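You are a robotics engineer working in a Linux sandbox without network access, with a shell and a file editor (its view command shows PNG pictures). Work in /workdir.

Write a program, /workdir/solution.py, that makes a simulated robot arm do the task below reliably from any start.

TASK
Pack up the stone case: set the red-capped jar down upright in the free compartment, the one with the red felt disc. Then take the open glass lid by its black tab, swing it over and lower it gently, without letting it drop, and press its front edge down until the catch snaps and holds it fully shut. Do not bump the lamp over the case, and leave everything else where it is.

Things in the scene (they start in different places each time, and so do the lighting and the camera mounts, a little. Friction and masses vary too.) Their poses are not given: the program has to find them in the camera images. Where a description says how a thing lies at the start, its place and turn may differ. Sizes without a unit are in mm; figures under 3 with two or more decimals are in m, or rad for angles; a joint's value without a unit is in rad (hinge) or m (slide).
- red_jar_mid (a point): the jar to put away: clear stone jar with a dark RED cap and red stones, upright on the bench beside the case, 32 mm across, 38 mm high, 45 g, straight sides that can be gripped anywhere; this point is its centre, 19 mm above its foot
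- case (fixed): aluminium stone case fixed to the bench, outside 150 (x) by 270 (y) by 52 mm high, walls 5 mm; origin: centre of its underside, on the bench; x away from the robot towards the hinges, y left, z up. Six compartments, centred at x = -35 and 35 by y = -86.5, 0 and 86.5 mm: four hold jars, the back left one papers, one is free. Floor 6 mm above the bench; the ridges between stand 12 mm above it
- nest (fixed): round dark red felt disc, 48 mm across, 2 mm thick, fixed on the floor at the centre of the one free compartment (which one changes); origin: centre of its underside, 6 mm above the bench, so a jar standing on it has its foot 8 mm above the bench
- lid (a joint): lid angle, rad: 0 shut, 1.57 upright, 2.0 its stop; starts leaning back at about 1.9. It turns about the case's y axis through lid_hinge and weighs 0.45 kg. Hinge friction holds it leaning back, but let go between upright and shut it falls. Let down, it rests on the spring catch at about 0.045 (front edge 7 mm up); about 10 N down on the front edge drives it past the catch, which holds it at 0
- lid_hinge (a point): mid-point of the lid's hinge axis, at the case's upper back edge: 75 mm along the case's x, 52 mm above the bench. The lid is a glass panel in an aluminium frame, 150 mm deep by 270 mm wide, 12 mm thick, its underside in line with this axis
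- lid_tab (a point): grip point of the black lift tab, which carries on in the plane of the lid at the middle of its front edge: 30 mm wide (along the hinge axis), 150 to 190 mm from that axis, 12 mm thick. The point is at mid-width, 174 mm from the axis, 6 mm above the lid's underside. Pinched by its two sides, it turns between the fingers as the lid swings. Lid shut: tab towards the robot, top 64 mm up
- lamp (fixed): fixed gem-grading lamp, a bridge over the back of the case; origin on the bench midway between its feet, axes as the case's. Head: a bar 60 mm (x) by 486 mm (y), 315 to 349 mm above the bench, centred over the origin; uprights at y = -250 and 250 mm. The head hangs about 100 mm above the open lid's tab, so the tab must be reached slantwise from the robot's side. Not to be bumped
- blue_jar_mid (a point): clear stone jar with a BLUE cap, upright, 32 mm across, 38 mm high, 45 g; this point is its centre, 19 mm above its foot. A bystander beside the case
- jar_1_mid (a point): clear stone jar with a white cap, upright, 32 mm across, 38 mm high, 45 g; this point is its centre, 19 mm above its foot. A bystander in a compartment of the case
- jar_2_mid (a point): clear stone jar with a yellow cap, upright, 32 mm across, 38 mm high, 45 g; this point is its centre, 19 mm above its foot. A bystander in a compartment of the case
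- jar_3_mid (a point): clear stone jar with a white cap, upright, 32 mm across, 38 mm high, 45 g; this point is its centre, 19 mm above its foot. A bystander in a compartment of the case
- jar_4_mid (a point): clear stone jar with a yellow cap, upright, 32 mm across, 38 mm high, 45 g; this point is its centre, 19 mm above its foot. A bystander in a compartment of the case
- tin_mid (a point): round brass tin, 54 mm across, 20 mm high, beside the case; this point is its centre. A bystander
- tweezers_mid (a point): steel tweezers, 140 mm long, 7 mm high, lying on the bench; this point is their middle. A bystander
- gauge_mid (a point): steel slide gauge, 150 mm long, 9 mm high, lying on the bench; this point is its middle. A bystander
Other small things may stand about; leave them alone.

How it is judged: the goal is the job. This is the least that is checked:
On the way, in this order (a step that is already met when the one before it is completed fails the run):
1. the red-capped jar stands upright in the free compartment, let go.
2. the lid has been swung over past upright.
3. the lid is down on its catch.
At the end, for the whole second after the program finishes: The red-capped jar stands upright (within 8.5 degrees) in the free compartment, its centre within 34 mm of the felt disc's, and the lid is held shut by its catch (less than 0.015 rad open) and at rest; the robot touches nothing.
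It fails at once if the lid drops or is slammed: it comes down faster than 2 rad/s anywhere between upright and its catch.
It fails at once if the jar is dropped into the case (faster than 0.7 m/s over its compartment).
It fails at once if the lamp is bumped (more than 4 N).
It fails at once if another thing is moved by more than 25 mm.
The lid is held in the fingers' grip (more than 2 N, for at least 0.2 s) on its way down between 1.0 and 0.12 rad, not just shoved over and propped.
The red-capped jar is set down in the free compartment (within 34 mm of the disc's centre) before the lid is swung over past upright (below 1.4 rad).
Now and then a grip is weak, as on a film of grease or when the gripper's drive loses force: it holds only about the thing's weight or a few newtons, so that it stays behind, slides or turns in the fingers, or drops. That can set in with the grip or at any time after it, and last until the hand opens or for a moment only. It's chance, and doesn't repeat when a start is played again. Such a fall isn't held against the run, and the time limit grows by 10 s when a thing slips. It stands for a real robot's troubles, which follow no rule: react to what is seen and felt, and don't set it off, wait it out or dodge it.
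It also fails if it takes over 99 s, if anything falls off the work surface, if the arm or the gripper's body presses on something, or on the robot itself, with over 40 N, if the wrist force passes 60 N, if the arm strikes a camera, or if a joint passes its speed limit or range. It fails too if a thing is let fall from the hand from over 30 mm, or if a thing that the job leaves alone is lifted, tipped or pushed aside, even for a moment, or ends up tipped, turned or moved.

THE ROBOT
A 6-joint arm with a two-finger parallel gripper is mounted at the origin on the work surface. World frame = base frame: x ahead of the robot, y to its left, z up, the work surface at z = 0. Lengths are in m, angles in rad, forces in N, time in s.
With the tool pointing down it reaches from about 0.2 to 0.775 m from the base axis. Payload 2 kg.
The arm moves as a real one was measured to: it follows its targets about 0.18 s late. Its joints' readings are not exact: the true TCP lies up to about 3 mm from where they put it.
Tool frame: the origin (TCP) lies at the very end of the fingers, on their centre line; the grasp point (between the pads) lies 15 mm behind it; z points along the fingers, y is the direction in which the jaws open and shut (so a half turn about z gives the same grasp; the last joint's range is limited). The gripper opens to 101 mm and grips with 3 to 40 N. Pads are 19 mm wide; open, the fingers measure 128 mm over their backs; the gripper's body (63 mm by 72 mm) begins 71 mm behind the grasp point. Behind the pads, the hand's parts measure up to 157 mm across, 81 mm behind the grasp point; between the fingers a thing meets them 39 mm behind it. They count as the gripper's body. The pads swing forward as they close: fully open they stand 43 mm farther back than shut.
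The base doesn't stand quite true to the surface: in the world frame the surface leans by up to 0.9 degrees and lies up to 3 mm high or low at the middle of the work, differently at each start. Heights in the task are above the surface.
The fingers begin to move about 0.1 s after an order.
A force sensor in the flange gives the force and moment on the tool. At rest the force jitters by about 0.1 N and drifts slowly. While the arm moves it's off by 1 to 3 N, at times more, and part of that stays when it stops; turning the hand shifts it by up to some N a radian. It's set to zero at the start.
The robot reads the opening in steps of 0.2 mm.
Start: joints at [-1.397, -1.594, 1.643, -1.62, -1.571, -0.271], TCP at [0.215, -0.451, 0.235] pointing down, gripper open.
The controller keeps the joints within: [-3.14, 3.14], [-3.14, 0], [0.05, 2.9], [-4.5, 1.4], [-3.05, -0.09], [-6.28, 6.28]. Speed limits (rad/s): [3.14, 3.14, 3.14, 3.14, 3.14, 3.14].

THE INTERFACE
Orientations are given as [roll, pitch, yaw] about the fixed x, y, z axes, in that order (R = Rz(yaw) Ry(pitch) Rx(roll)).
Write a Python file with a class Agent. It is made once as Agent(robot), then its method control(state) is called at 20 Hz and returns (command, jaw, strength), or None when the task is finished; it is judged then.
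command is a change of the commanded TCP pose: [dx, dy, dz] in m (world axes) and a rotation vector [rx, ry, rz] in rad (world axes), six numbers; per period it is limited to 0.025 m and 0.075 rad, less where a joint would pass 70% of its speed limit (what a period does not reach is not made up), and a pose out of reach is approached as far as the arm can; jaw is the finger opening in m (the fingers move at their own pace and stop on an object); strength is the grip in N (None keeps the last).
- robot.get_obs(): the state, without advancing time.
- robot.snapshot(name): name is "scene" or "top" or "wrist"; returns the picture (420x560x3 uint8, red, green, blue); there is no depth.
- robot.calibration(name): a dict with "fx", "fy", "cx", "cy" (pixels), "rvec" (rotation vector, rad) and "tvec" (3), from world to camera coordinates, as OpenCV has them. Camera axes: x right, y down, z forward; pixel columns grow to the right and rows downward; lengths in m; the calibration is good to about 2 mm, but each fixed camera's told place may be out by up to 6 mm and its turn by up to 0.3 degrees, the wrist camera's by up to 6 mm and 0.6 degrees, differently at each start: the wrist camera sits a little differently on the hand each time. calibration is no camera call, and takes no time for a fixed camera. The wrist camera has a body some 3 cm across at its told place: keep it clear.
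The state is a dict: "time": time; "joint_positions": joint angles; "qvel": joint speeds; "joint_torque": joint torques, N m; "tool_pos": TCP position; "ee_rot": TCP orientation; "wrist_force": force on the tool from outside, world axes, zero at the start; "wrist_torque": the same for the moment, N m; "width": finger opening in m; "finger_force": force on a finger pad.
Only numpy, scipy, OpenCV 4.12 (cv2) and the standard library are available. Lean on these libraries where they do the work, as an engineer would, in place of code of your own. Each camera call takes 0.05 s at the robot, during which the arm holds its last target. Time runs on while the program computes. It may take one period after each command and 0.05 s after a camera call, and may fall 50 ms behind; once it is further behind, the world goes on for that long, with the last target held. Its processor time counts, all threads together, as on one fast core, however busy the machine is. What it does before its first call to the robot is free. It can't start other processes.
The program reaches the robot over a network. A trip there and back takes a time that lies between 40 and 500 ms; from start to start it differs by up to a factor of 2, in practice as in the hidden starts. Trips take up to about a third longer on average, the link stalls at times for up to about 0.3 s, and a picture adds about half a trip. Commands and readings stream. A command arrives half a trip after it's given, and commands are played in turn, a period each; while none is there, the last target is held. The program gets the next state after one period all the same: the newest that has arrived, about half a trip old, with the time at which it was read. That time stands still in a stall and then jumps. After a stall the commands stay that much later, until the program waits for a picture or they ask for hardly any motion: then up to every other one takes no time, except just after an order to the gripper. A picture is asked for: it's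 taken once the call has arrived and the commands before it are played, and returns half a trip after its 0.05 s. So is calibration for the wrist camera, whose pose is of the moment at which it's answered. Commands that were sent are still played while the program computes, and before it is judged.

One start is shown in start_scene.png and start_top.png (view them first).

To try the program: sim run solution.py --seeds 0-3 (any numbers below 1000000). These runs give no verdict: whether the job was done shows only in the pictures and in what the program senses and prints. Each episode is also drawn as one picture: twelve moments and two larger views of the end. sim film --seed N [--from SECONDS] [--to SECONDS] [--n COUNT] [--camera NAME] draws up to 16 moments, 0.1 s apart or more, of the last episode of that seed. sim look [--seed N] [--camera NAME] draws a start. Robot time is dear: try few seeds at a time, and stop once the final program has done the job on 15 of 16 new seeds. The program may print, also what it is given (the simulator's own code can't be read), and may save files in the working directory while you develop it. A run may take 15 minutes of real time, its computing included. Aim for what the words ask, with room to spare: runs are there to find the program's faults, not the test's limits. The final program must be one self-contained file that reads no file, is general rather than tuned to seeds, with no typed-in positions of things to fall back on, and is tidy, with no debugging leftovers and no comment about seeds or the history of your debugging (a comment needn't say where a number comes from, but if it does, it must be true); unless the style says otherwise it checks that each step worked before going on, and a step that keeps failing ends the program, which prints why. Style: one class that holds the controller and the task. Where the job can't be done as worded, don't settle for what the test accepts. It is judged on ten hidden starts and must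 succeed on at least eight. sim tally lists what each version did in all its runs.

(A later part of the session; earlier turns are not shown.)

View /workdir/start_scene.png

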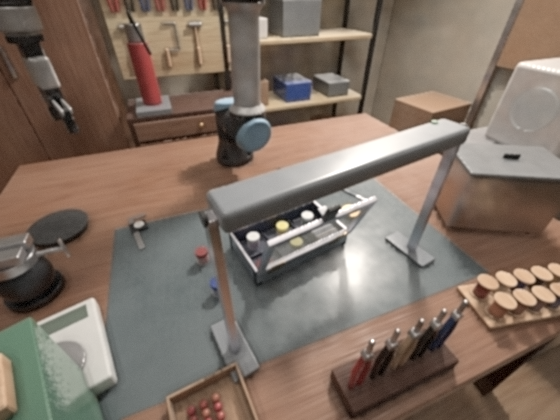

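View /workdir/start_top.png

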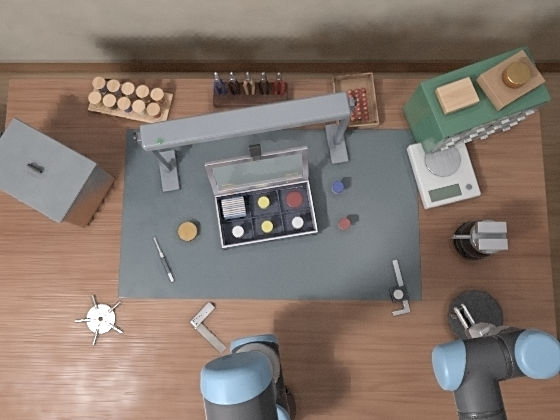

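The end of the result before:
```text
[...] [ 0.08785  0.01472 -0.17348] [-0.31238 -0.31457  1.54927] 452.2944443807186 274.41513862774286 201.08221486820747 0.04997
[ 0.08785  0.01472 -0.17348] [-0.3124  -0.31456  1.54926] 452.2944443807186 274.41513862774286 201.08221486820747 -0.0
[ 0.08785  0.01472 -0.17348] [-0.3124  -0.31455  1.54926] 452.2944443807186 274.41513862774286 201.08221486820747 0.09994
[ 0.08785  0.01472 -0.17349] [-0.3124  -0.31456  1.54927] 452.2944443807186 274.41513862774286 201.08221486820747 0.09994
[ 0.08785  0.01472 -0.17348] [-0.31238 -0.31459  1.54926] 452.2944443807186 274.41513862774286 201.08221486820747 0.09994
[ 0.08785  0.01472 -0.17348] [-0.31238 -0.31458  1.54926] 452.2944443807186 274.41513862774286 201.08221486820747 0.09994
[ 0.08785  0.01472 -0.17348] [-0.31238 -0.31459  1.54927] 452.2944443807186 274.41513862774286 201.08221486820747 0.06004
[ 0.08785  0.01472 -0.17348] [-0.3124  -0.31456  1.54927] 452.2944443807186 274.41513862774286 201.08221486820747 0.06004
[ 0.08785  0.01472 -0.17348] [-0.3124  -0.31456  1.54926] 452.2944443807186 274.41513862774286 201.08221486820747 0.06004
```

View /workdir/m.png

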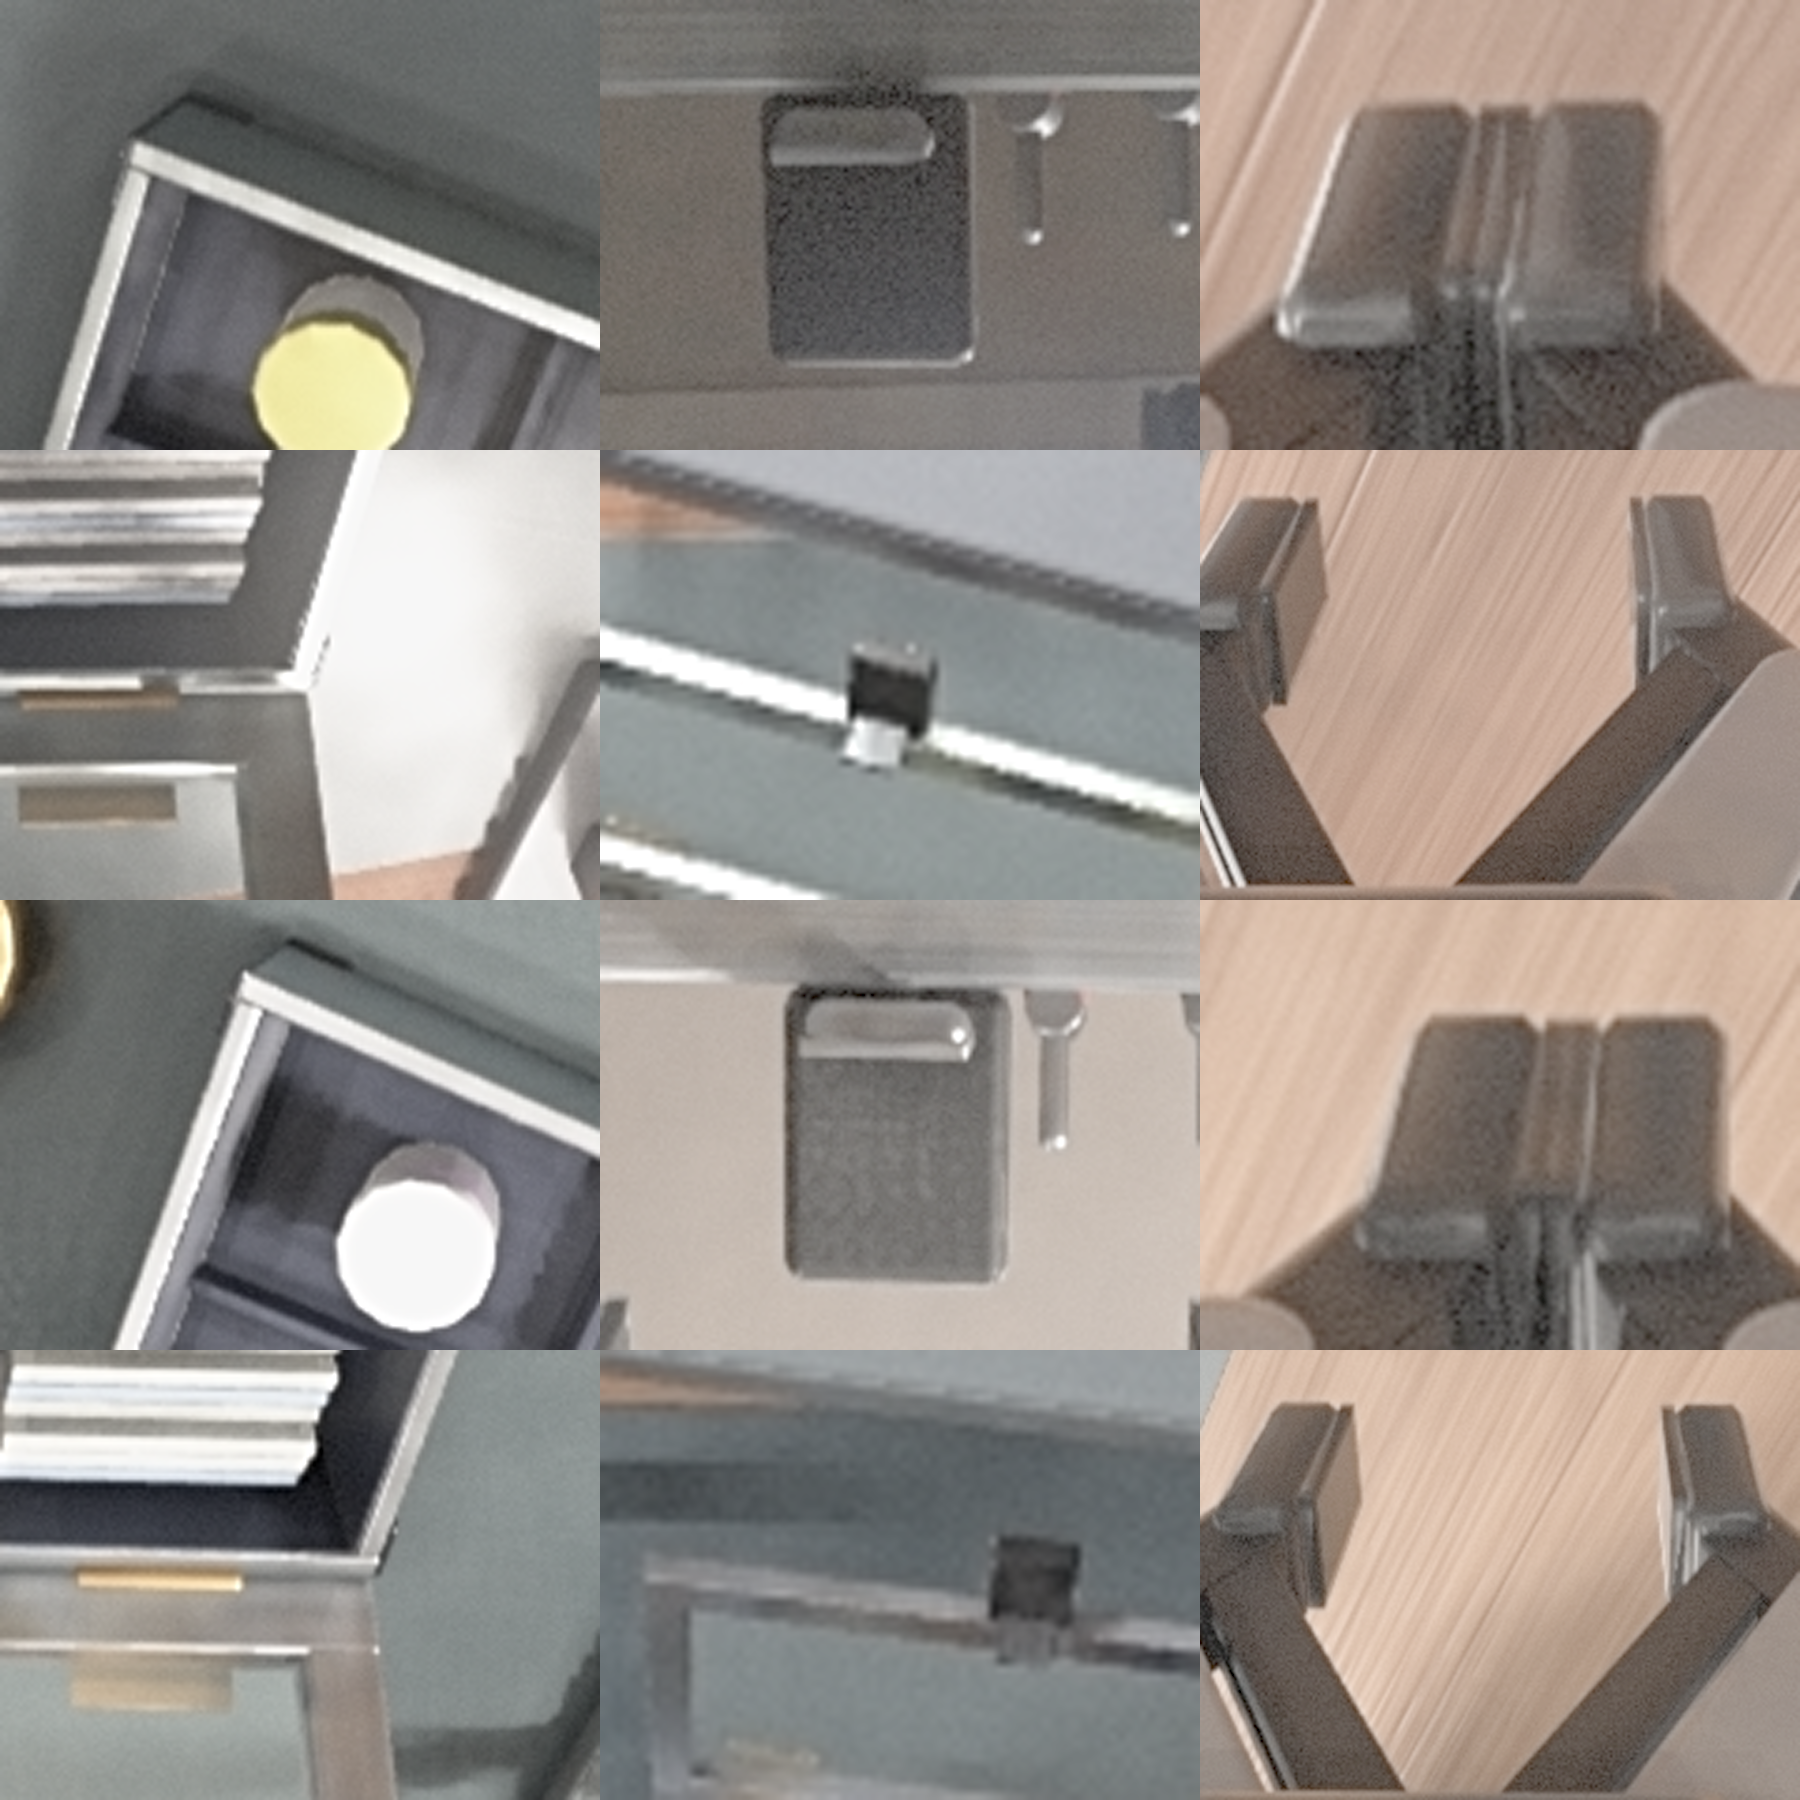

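```bash
cd /workdir; cat > est.py <<'E'
import numpy as np,cv2,pickle,glob,time,sys
from scipy.spatial.transform import Rotation as Rot
from scipy.optimize import least_squares
from scipy.ndimage import map_coordinates
np.set_printoptions(precision=2,suppress=True,linewidth=150)
def pose(p,rv):
    T=np.eye(4);T[:3,:3]=cv2.Rodrigues(np.array(rv,float))[0];T[:3,3]=p;return T
ap=lambda T,P:P@T[:3,:3].T+T[:3,3]
def line(a,b,out,step=.005):
    a,b=np.array(a,float),np.array(b,float);n=max(3,int(np.linalg.norm(b-a)/step))
    P=np.linspace(a,b,n);return np.stack([P,P+(b-a)/np.linalg.norm(b-a)*1e-3,P+np.array(out)*1e-3])
cat=lambda l:np.concatenate(l,1)
def rim(i=0,sg=1):
    a,b=.07+i,.13+i
    return cat([line((s*a,-.12,.052),(s*a,.12,.052),(s*sg,0,0)) for s in(-1,1)]+[line((-.062,s*b,.052),(.062,s*b,.052),(0,s*sg,0)) for s in(-1,1)])
def fing(w,r):
    return cat([line((.0095,s*(w/2+.004),-r),(.0095,s*(w/2+.009),-r),(0,0,1),.0007) for s in(-1,1)]+([line((.008,s*w/2,-r),(-.008,s*w/2,-r),(0,-s,0),.002) for s in(-1,1)] if w>0 else []))
def proj(K,T,P):
    q=ap(T,P)@K.T;return q[...,:2]/q[...,2:]
def measure(g,uv,coarse,rng,vmax):
    p=uv[0];t=uv[1]-p;t/=np.linalg.norm(t,axis=1)[:,None];n=t[:,::-1]*[1,-1];n*=np.sign(((uv[2]-p)*n).sum(1))[:,None]
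    ok=(p[:,0]>8)&(p[:,0]<552)&(p[:,1]>8)&(p[:,1]<vmax)
    def slope(q,n): 
        s=cv2.remap(g,q.astype('f'),None,cv2.INTER_LINEAR);return (s*n).sum(-1)
    sh=np.zeros(2)
    if coarse:
        S=np.mgrid[-coarse:coarse+1,-coarse:coarse+1].reshape(2,-1).T
        sc=np.clip(slope(p[ok][None]+S[:,None],n[ok][None]),-.15,.15).mean(1);sh=S[sc.argmax()]
    d=np.arange(-rng,rng+.01,.1)
    pr=slope(p[:,None]+sh+d[None,:,None]*n[:,None],n[:,None])
    k=pr.argmax(1);ok&=(k>0)&(k<len(d)-1)&(pr.max(1)>.03)
    wt=np.clip(pr-.6*pr.max(1)[:,None],0,None)*(abs(d-d[k][:,None])<1.5);off=(wt@d)/(wt.sum(1)+1e-9)
    return ok,p+sh+off[:,None]*n,n,sh
def grad(im):
    g=cv2.GaussianBlur(np.log(im.astype('f').mean(2)+25),(0,0),.8)
    return np.dstack([cv2.Sobel(g,-1,1,0),cv2.Sobel(g,-1,0,1)])/8
def lidT(a): return pose((.075,0,.052),(0,a,0))
for f in sorted(glob.glob('d/p1*')):
    D=pickle.load(open(f,'rb'));_,best,jar=D[3]
    V={}
    for i in(0,2,4,5,6,7,8,9,10,11,14,15):
        n,im,c,st=D[i];V[i]=dict(im=im,g=grad(im),K=np.array([[c['fx'],0,c['cx']],[0,c['fy'],c['cy']],[0,0,1]]),T=pose(c['tvec'],c['rvec']),tool=pose(st['tool_pos'],Rot.from_euler('xyz',st['ee_rot']).as_rotvec()),w=st['width'],n=n)
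    C0=pose((best[1],best[2],0),(0,0,best[3]))
    r0={2:.043,4:.02,5:.007,6:0}
    for usef in(1,0):
      x=np.zeros(22);x[18]=1.9;x[19:]=[.043,.02,.007]
      def tf(x,i,kind):
        v=V[i];T=pose(*(x[0:6] if v['n']=='wrist' else x[6:12]).reshape(2,3))@v['T']
        if kind=='f': return T@v['tool']@pose((0,0,-{2:x[19],4:x[20],5:x[21],6:0}[i]),(0,0,0))
        T=T@C0@pose(x[12:15],x[15:18])
        return T@lidT(x[18]) if kind=='t' else T
      G=[(i,'c',cat([rim(),rim(.005,-1)])) for i in(0,7,8,9)]+([(i,'f',fing(V[i]['w'],0)) for i in(2,4,5,6) if i!=6 or 1] if usef else [])
      tab=cat([line((-.19,-.012,.012),(-.19,.012,.012),(-1,0,1),.002)]+[line((-.188,s*.015,.006),(-.162,s*.015,.006),(0,s,0),.003) for s in(-1,1)])
      G.append((0,'t',tab))
      t0=time.time()
      for it in range(3):
        M=[]
        for i,k,P in G:
            ok,q,n,sh=measure(V[i]['g'],proj(V[i]['K'],tf(x,i,k),P),(8 if i==0 else 25) if it==0 else 0,[4,2.5,2][it],410 if k=='f' or i==0 else 265)
            M.append((i,k,P[0][ok],q[ok],n[ok]))
            if it==0:print(i,k,sh,ok.mean().round(2),end='; ')
        sig=np.r_[[.004]*3,[.006]*3,[.004]*3,[.003]*3,.02,.02,.004,.01,.01,.05,.2,[.01]*3];x0=np.zeros(22);x0[18]=1.9;x0[19:]=[.043,.02,.007]
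        res=lambda x:[((proj(V[i]['K'],tf(x,i,k),P)-q)*n).sum(1) for i,k,P,q,n in M]
        x=least_squares(lambda x:np.concatenate(res(x)+[(x-x0)/sig]),x,loss='soft_l1',x_scale=sig).x
      print('\nmount',x[:3]*1e3,np.degrees(x[3:6]),'top',x[6:9]*1e3,np.degrees(x[9:12]),'case',x[12:15]*1e3,np.degrees(x[15:18]),'lid',x[18].round(3)*1000,'r',x[19:]*1e3,time.time()-t0)
      print([(m[0],m[1],round(float(np.sqrt((r**2).mean())),2)) for m,r in zip(M,res(x))])
      tw=cat([line((-.19,-.012,0),(-.19,.012,0),(-1,0,0),.002)]+[line((-.188,s*.015,0),(-.162,s*.015,0),(0,s,0),.003) for s in(-1,1)])
      for i in(10,11):
        uv=proj(V[i]['K'],tf(x,i,'t'),tw);ok,q,n,sh=measure(V[i]['g'],uv,12,3,410);print(' tab',sh,ok.mean(),[np.median(((q-uv[0])*n).sum(1)[s]).round(2) for s in(slice(0,12),slice(12,20),slice(20,28))])
      if usef:
        ims=[]
        for i in (0,5,7,9,11,14):
            im=cv2.resize(V[i]['im'][:,:,::-1],None,fx=2,fy=2,interpolation=cv2.INTER_CUBIC)
            lamp=cat([line((xx,-.243,zz),(xx,.243,zz),(0,0,1)) for xx,zz in((.11,.315),(.11,.349),(.17,.349))])
            for k,P in [('c',rim()),('t',tw)]+([('f',fing(V[i]['w'],0))] if i==5 else [])+([('c',lamp)] if i==0 else []):
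                for u in proj(V[i]['K'],tf(x,i,k),P)[0]: cv2.circle(im,tuple(int(a) for a in np.clip(u*2+1,-99,9999)),1,(0,255,0),-1)
            ims.append(im)
        cv2.imwrite('m.png',np.vstack([np.hstack(ims[i:i+2]) for i in(0,2,4)]))
E
python3 est.py
```

View /workdir/m.png

```text
0 c [0 0] 0.83; 7 c [-17   8] 0.55; 8 c [-12  14] 0.54; 9 c [-19   7] 0.55; 2 f [-14  10] 0.73; 4 f [-12  10] 0.97; 5 f [-10   9] 0.93; 6 f [-9  8] 1.0; 0 t [-1  1] 1.0; 
mount [-2.28  1.48  0.18] [-0.45 -0.54 -0.17] top [-3.56  1.18  2.34] [-0.09 -0.17 -0.01] case [ 3.21 -6.02 -1.1 ] [0.46 1.53 0.95] lid 1855.0 r [44.66 22.27  8.67] 0.9927740097045898
[(0, 'c', 0.45), (7, 'c', 0.41), (8, 'c', 0.38), (9, 'c', 0.61), (2, 'f', 0.51), (4, 'f', 0.5), (5, 'f', 0.53), (6, 'f', 0.78), (0, 't', 0.22)]
 tab [ 3 -4] 0.75 [np.float64(-4.34), np.float64(-5.82), np.float64(2.49)]
 tab [ 2 -5] 0.7142857142857143 [np.float64(-4.61), np.float64(-5.05), np.float64(2.16)]
0 c [0 0] 0.83; 7 c [-17   8] 0.55; 8 c [-12  14] 0.54; 9 c [-19   7] 0.55; 0 t [-1  1] 1.0; 
mount [-6.26  1.8   0.41] [-0.36  0.1  -0.02] top [-1.74  1.49  2.56] [-0.08 -0.24  0.01] case [ 3.34 -6.27 -0.74] [0.16 1.47 0.85] lid 1856.0 r [43. 20.  7.] 0.6369664669036865
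[(0, 'c', 0.46), (7, 'c', 0.36), (8, 'c', 0.24), (9, 'c', 0.54), (0, 't', 0.24)]
 tab [ 3 -5] 0.7142857142857143 [np.float64(-4.77), np.float64(-5.99), np.float64(3.21)]
 tab [ 4 -5] 0.7142857142857143 [np.float64(-5.16), np.float64(-7.0), np.float64(3.59)]
0 c [0 0] 0.84; 7 c [ 6 -4] 0.51; 8 c [-4 -6] 0.51; 9 c [ 4 -1] 0.61; 2 f [ 5 14] 0.97; 4 f [ 4 13] 0.87; 5 f [ 4 12] 0.93; 6 f [ 2 11] 1.0; 0 t [2 1] 1.0; 
mount [2.64 3.98 1.3 ] [-0.17 -0.32  0.44] top [ 1.47 -4.08  2.89] [ 0.16 -0.01  0.05] case [-8.57  0.61 -1.72] [ 0.82 -0.18 -0.58] lid 1904.0 r [43.85 21.68  8.34] 0.8851628303527832
[(0, 'c', 0.52), (7, 'c', 0.45), (8, 'c', 0.53), (9, 'c', 0.47), (2, 'f', 0.44), (4, 'f', 0.62), (5, 'f', 0.48), (6, 'f', 0.33), (0, 't', 0.37)]
 tab [-1  0] 1.0 [np.float64(0.14), np.float64(-0.11), np.float64(-1.48)]
 tab [-2  0] 1.0 [np.float64(0.31), np.float64(0.64), np.float64(-2.24)]
0 c [0 0] 0.84; 7 c [ 6 -4] 0.51; 8 c [-4 -6] 0.51; 9 c [ 4 -1] 0.61; 0 t [2 1] 1.0; 
mount [-2.14  3.52  2.18] [-0.2   0.47  0.69] top [ 2.99 -3.66  3.37] [ 0.18 -0.07  0.13] case [-9.07  0.19 -0.62] [ 0.38  0.15 -0.63] lid 1898.0 r [43. 20.  7.] 0.5093650817871094
[(0, 'c', 0.52), (7, 'c', 0.33), (8, 'c', 0.39), (9, 'c', 0.37), (0, 't', 0.49)]
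 tab [-1 -1] 1.0 [np.float64(-0.24), np.float64(-0.22), np.float64(-1.16)]
 tab [-1  0] 0.9642857142857143 [np.float64(-0.08), np.float64(-0.24), np.float64(-1.08)]
```

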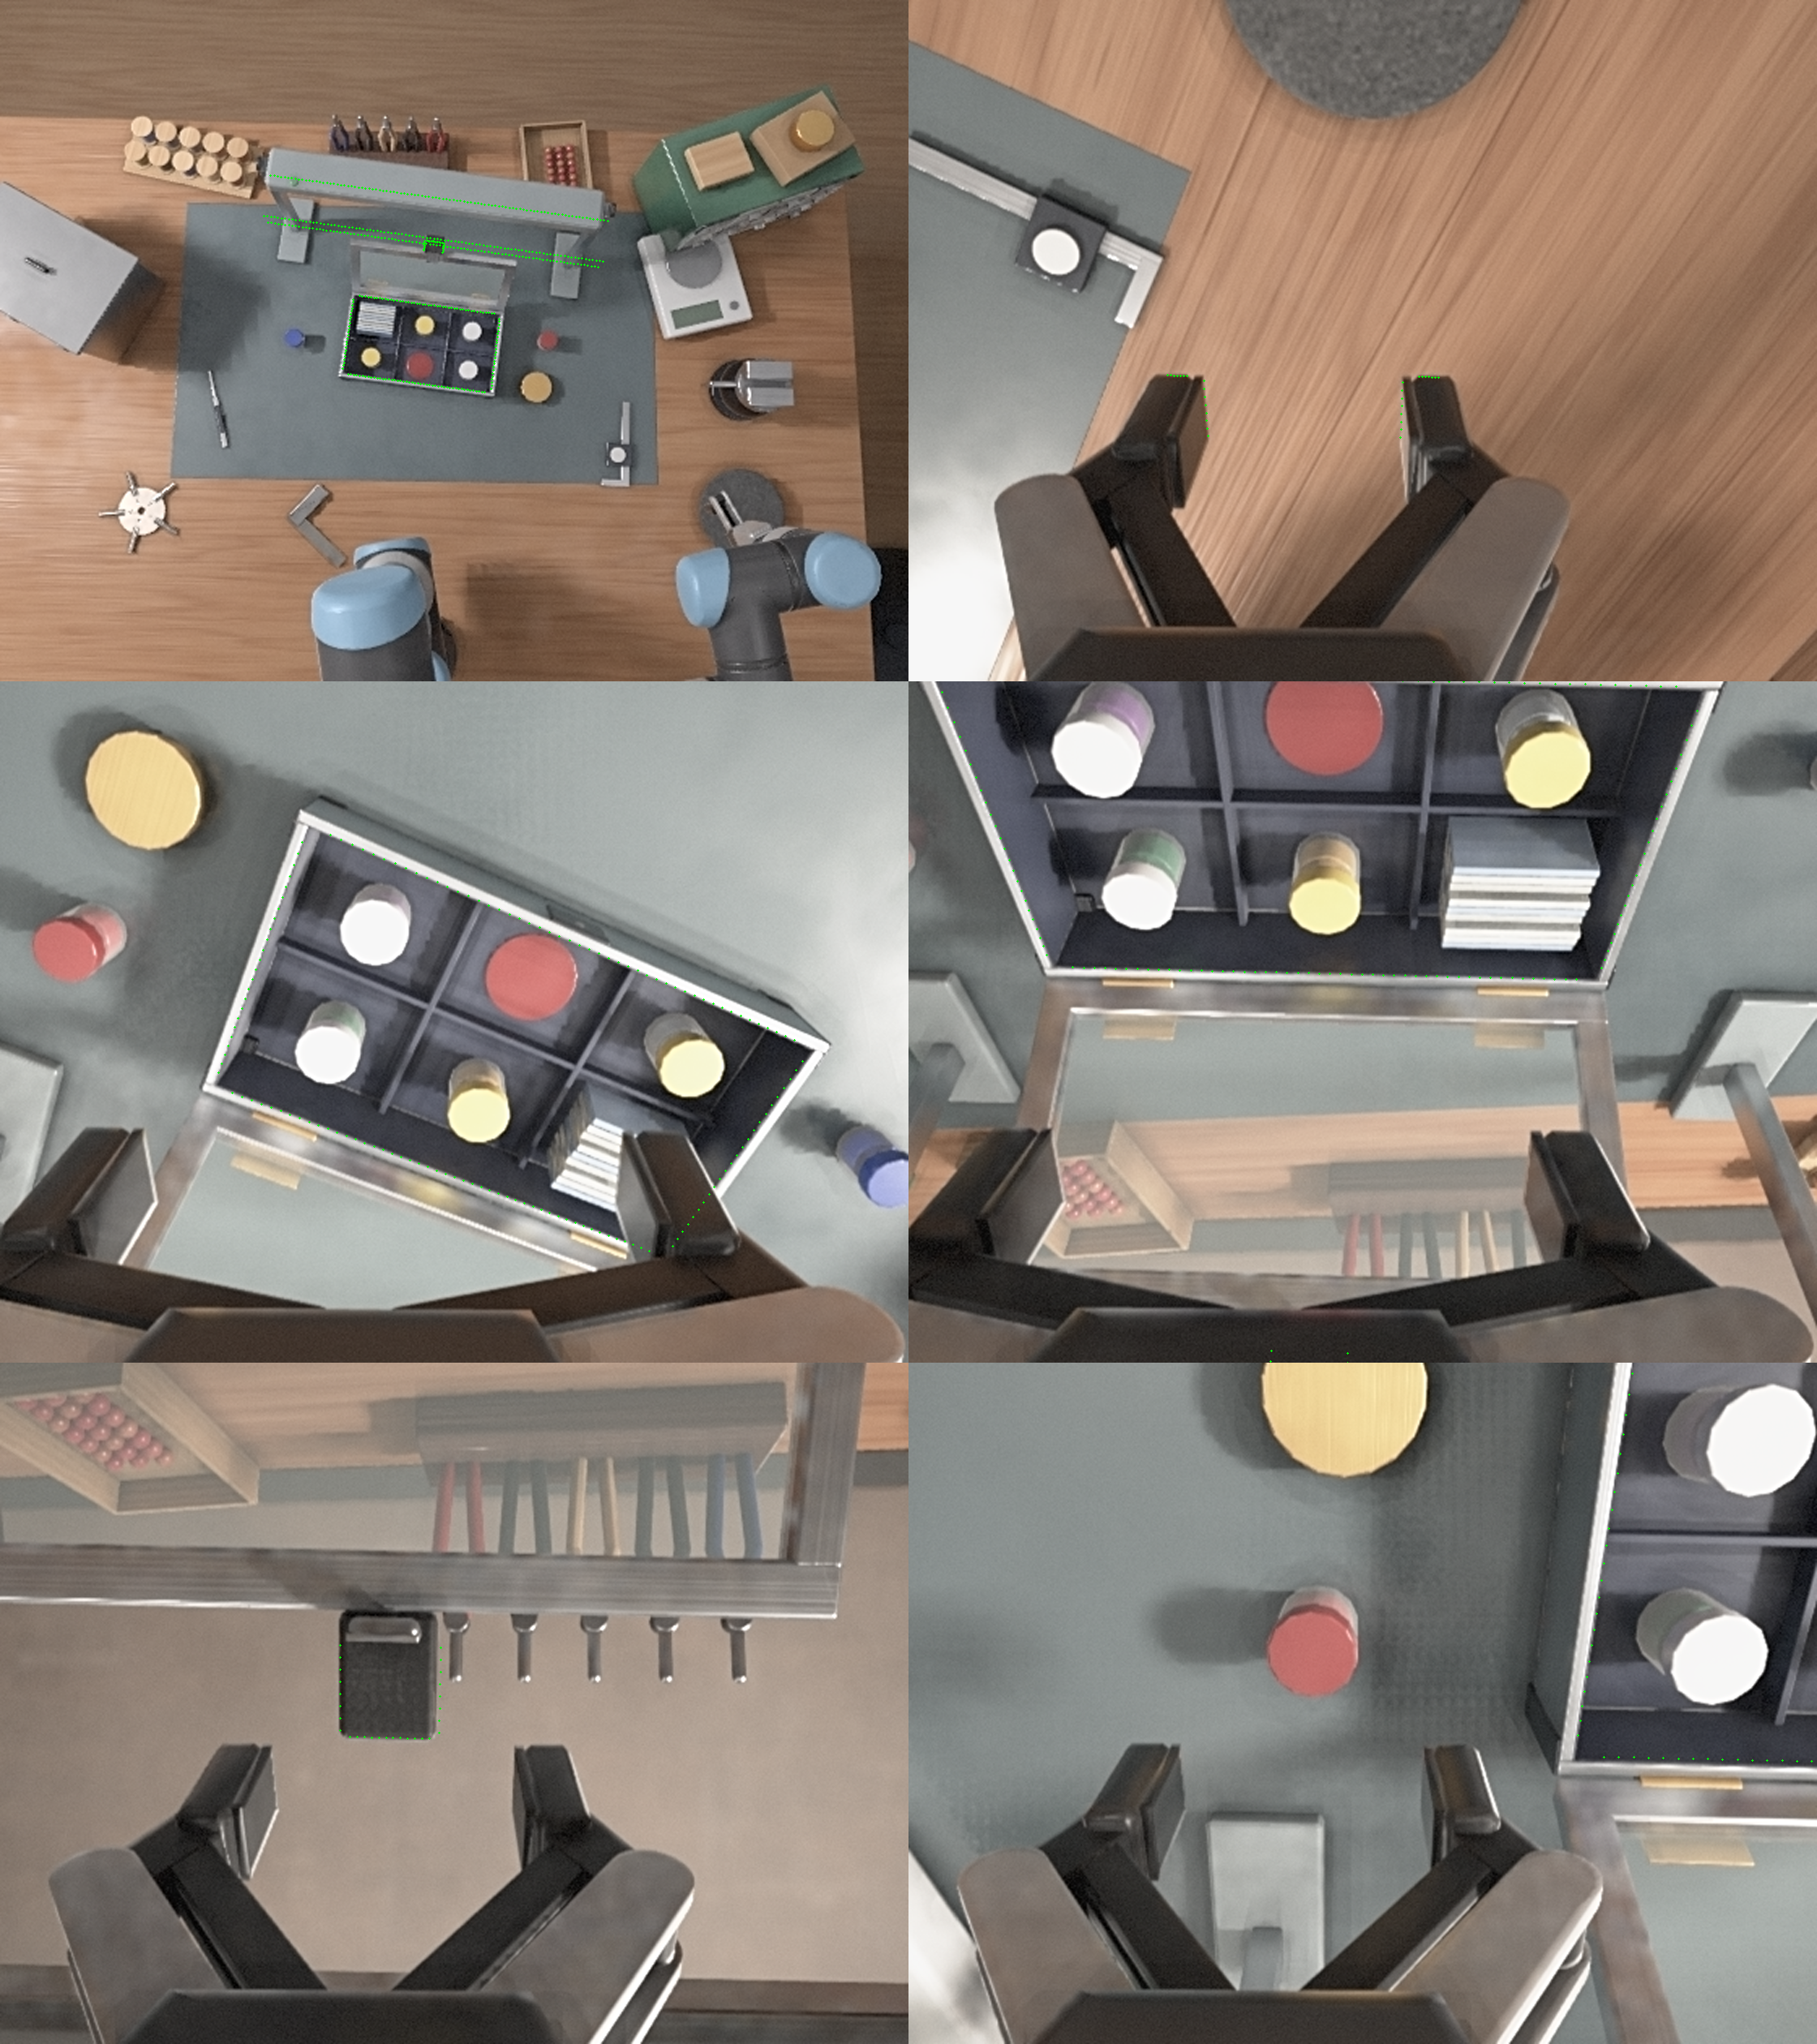

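```bash
cd /workdir; cat > est2.py <<'E'
exec(open('est.py').read().split("for f in sorted")[0])
for f in sorted(glob.glob('d/p1*')):
    D=pickle.load(open(f,'rb'));_,best,jar=D[3]
    V={}
    for i in(0,2,4,5,6,7,8,9,10,11,14,15):
        n,im,c,st=D[i];V[i]=dict(im=im,g=grad(im),K=np.array([[c['fx'],0,c['cx']],[0,c['fy'],c['cy']],[0,0,1]]),T=pose(c['tvec'],c['rvec']),tool=pose(st['tool_pos'],Rot.from_euler('xyz',st['ee_rot']).as_rotvec()),w=st['width'],n=n)
    C0=pose((best[1],best[2],0),(0,0,best[3]))
    for free in ([],[22],[22,23],[26,27],[22,26,27],[22,23,24,25,26,27]):
      x0=np.zeros(28);x0[18]=1.9;x0[19:22]=[.043,.02,.007];x=x0.copy()
      def pj(x,i,kind,P):
        v=V[i];T=pose(*(x[0:6] if v['n']=='wrist' else x[6:12]).reshape(2,3))@v['T']
        if kind=='f': T=T@v['tool']@pose((0,0,-{2:x[19],4:x[20],5:x[21],6:0}[i]),(0,0,0))
        else: T=T@C0@pose(x[12:15],x[15:18])
        if kind=='t': T=T@lidT(x[18])
        if kind in'io' and i: P=P+np.sign(P)*[1,1,0]*x[26 if kind=='i' else 27]
        q=ap(T,P);q=q[...,:2]/q[...,2:];K=v['K']
        if i: q=q*(1+x[22]*(q**2).sum(-1,keepdims=True)+x[23])+x[24:26]
        return q*K[0,0]+K[:2,2]
      G=[(i,'c',cat([rim(),rim(.005,-1)])) for i in(0,7,8,9)]+[(i,'f',fing(V[i]['w'],0)) for i in(2,4,5,6)]
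      tab=cat([line((-.19,-.012,.012),(-.19,.012,.012),(-1,0,1),.002)]+[line((-.188,s*.015,.006),(-.162,s*.015,.006),(0,s,0),.003) for s in(-1,1)])
      G.append((0,'t',tab))
      for it in range(4):
        M=[]
        if it==2: G=[g for g in G if g[1]!='c']+[(i,k,P) for i in (0,7,8,9,14,15) for k,P in(('i',rim()),('o',rim(.005,-1)))]
        for i,k,P in G:
            ok,q,n,sh=measure(V[i]['g'],pj(x,i,k,P),(8 if i==0 else 25) if it==0 else 0,[4,2.5,4,2][it],410 if k=='f' or i==0 else 265 if i<10 else 225)
            if ok.any():M.append((i,k,P[0][ok],q[ok],n[ok]))
        sig=np.r_[[.004]*3,[.006]*3,[.004]*3,[.003]*3,.02,.02,.004,.01,.01,.05,.2,[.01]*3,[1e-7]*6]
        for j in free: sig[j]=.1 if j<26 else .002
        res=lambda x:[((pj(x,i,k,P)-q)*n).sum(1) for i,k,P,q,n in M]
        x=least_squares(lambda x:np.concatenate(res(x)+[(x-x0)/sig]),x,loss='soft_l1',x_scale=sig).x
      print(free,'mount',x[:3]*1e3,np.degrees(x[3:6]),'case',x[12:15]*1e3,np.degrees(x[15:18]),'lid',x[18].round(3)*1000,'r',x[19:22]*1e3,'k,f,c,rim',x[22:]*1e3)
      print('   ',np.concatenate(res(x)).std().round(3),' '.join(f'{m[0]}{m[1]}:{r.mean():.2f}/{r.std():.2f}' for m,r in zip(M,res(x))))
E
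python3 est2.py
```

```text
[] mount [-2.51  1.64  0.19] [-0.4  -0.48 -0.18] case [ 3.22 -6.11 -0.89] [0.63 1.59 1.04] lid 1854.0 r [44.65 22.26  8.67] k,f,c,rim [-0. -0. -0. -0. -0. -0.]
    0.501 2f:0.15/0.57 4f:0.18/0.52 5f:0.19/0.51 6f:0.75/0.14 0t:0.15/0.18 0i:0.45/0.17 0o:0.40/0.14 7i:0.28/0.42 7o:0.01/0.43 8i:-0.15/0.37 8o:0.27/0.41 9i:0.03/0.39 9o:-0.19/0.87 14i:-0.02/0.33 14o:-0.34/0.22 15i:0.02/0.19 15o:-1.03/0.10
[22] mount [-2.32  1.38 -1.18] [-0.53 -0.54 -0.21] case [ 2.64 -6.05 -0.98] [0.59 1.75 0.95] lid 1852.0 r [44.19 21.67  8.07] k,f,c,rim [-23.16  -0.    -0.    -0.    -0.    -0.  ]
    0.464 2f:0.06/0.38 4f:0.11/0.41 5f:0.13/0.48 6f:0.27/0.16 0t:0.15/0.18 0i:0.44/0.17 0o:0.41/0.13 7i:0.31/0.32 7o:-0.05/0.39 8i:-0.14/0.37 8o:0.25/0.38 9i:-0.01/0.36 9o:-0.09/0.85 14i:-0.12/0.26 14o:-0.20/0.25 15i:0.30/0.18 15o:-1.17/0.12
[22, 23] mount [-2.24  1.77 -3.13] [-0.42 -0.54 -0.19] case [ 2.69 -6.11 -0.66] [0.49 1.73 0.94] lid 1852.0 r [43.65 21.34  7.87] k,f,c,rim [-20.03  -8.36  -0.    -0.    -0.    -0.  ]
    0.46 2f:0.02/0.28 4f:0.08/0.39 5f:0.12/0.46 6f:0.14/0.17 0t:0.15/0.15 0i:0.44/0.17 0o:0.41/0.13 7i:0.23/0.42 7o:0.04/0.36 8i:-0.14/0.30 8o:0.26/0.33 9i:-0.01/0.35 9o:-0.12/0.88 14i:-0.11/0.31 14o:-0.23/0.22 15i:-0.25/0.19 15o:-0.69/0.10
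[26, 27] mount [-2.42  2.06 -0.2 ] [-0.27 -0.49 -0.13] case [ 3.5  -6.18 -0.32] [0.39 1.28 1.  ] lid 1859.0 r [44.43 22.14  8.66] k,f,c,rim [-0.   -0.   -0.   -0.   -0.38 -0.4 ]
    0.481 2f:0.11/0.51 4f:0.14/0.46 5f:0.16/0.49 6f:0.80/0.14 0t:0.16/0.14 0i:0.45/0.17 0o:0.40/0.15 7i:0.16/0.49 7o:0.13/0.40 8i:-0.11/0.29 8o:0.24/0.33 9i:0.03/0.36 9o:-0.17/0.88 14i:-0.27/0.32 14o:-0.07/0.17 15i:-0.30/0.15 15o:-0.71/0.12
[22, 26, 27] mount [-2.29  1.77 -1.42] [-0.4  -0.53 -0.17] case [ 2.9  -6.11 -0.5 ] [0.39 1.48 0.92] lid 1856.0 r [44.   21.58  8.06] k,f,c,rim [-21.66  -0.    -0.    -0.    -0.33  -0.33]
    0.455 2f:0.04/0.38 4f:0.09/0.39 5f:0.12/0.47 6f:0.32/0.18 0t:0.16/0.14 0i:0.45/0.16 0o:0.40/0.14 7i:0.21/0.39 7o:0.06/0.37 8i:-0.11/0.31 8o:0.22/0.32 9i:-0.01/0.36 9o:-0.09/0.87 14i:-0.34/0.26 14o:0.01/0.21 15i:-0.02/0.14 15o:-0.90/0.14
[22, 23, 24, 25, 26, 27] mount [-2.09  2.19 -3.38] [-0.71 -0.23 -0.18] case [ 3.19 -6.07 -0.62] [0.45 1.43 0.91] lid 1856.0 r [43.25 21.14  7.76] k,f,c,rim [-7.64 -9.21 -6.49 -7.26 -0.14 -0.15]
    0.45 2f:-0.02/0.29 4f:0.06/0.40 5f:0.12/0.49 6f:0.09/0.18 0t:0.16/0.15 0i:0.45/0.16 0o:0.40/0.14 7i:0.26/0.42 7o:0.03/0.36 8i:-0.10/0.31 8o:0.24/0.23 9i:-0.03/0.29 9o:-0.12/0.88 14i:-0.22/0.22 14o:-0.10/0.39 15i:-0.31/0.15 15o:-0.65/0.13
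[] mount [2.43 3.81 1.37] [-0.22 -0.27  0.42] case [-8.77  0.55 -1.7 ] [ 0.98 -0.14 -0.57] lid 1903.0 r [43.91 21.7   8.34] k,f,c,rim [-0. -0. -0.  0.  0.  0.]
    0.48 2f:0.13/0.52 4f:0.19/0.61 5f:0.16/0.46 6f:0.29/0.14 0t:0.23/0.26 0i:0.43/0.26 0o:0.49/0.21 7i:0.08/0.49 7o:-0.08/0.45 8i:0.09/0.68 8o:0.15/0.36 9i:0.06/0.35 9o:0.21/0.57 14i:-0.06/0.24 14o:-0.36/0.14 15i:-0.81/0.34 15o:-0.05/0.11
[22] mount [2.43 3.78 1.32] [-0.23 -0.27  0.41] case [-8.88  0.55 -1.61] [ 0.98 -0.08 -0.57] lid 1902.0 r [43.93 21.7   8.33] k,f,c,rim [-2.75 -0.   -0.    0.    0.    0.  ]
    0.479 2f:0.13/0.51 4f:0.19/0.60 5f:0.16/0.45 6f:0.28/0.14 0t:0.23/0.25 0i:0.43/0.26 0o:0.49/0.21 7i:0.08/0.48 7o:-0.08/0.46 8i:0.08/0.68 8o:0.15/0.36 9i:0.07/0.35 9o:0.22/0.57 14i:-0.06/0.24 14o:-0.36/0.14 15i:-0.82/0.33 15o:-0.04/0.10
[22, 23] mount [2.5  4.13 0.48] [-0.13 -0.28  0.42] case [-8.42  0.53 -1.76] [ 1.01 -0.31 -0.54] lid 1906.0 r [43.62 21.54  8.24] k,f,c,rim [ 4.05 -4.03 -0.    0.    0.    0.  ]
    0.469 2f:0.11/0.50 4f:0.19/0.60 5f:0.16/0.45 6f:0.23/0.15 0t:0.23/0.25 0i:0.43/0.25 0o:0.49/0.21 7i:0.05/0.58 7o:-0.18/0.17 8i:0.09/0.64 8o:0.18/0.31 9i:0.05/0.34 9o:0.23/0.55 14i:-0.04/0.24 14o:-0.39/0.14 15i:-0.88/0.30 15o:0.07/0.09
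[26, 27] mount [2.5  3.68 1.4 ] [-0.27 -0.28  0.43] case [-8.83  0.55 -1.92] [ 0.89 -0.07 -0.57] lid 1902.0 r [43.95 21.72  8.34] k,f,c,rim [-0.   -0.   -0.    0.    0.11  0.1 ]
    0.473 2f:0.11/0.48 4f:0.19/0.60 5f:0.17/0.46 6f:0.27/0.15 0t:0.23/0.27 0i:0.43/0.26 0o:0.49/0.21 7i:0.09/0.49 7o:-0.06/0.46 8i:0.16/0.69 8o:0.08/0.37 9i:0.08/0.34 9o:0.21/0.55 14i:0.02/0.24 14o:-0.39/0.12 15i:-0.72/0.35 15o:-0.08/0.08
[22, 26, 27] mount [2.52 3.52 1.27] [-0.31 -0.29  0.42] case [-9.21  0.56 -1.69] [ 0.88  0.13 -0.59] lid 1899.0 r [44.03 21.74  8.33] k,f,c,rim [-8.14 -0.   -0.    0.    0.15  0.14]
    0.471 2f:0.10/0.45 4f:0.19/0.59 5f:0.16/0.45 6f:0.25/0.14 0t:0.23/0.28 0i:0.42/0.26 0o:0.49/0.20 7i:0.09/0.46 7o:-0.07/0.46 8i:0.14/0.69 8o:0.08/0.39 9i:0.09/0.34 9o:0.22/0.54 14i:0.04/0.25 14o:-0.42/0.11 15i:-0.72/0.35 15o:-0.07/0.07
[22, 23, 24, 25, 26, 27] mount [2.73 3.32 0.34] [-0.16  0.19  0.37] case [-8.96  0.68 -2.42] [ 0.83 -0.03 -0.69] lid 1901.0 r [43.87 21.63  8.2 ] k,f,c,rim [  2.03  -3.66 -10.26   3.77   0.24   0.28]
    0.462 2f:0.05/0.35 4f:0.18/0.58 5f:0.14/0.44 6f:0.17/0.13 0t:0.23/0.28 0i:0.42/0.26 0o:0.50/0.21 7i:0.08/0.44 7o:-0.07/0.47 8i:0.09/0.65 8o:0.15/0.29 9i:0.07/0.34 9o:0.15/0.57 14i:0.02/0.34 14o:-0.55/0.14 15i:-0.74/0.34 15o:0.14/0.21
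```

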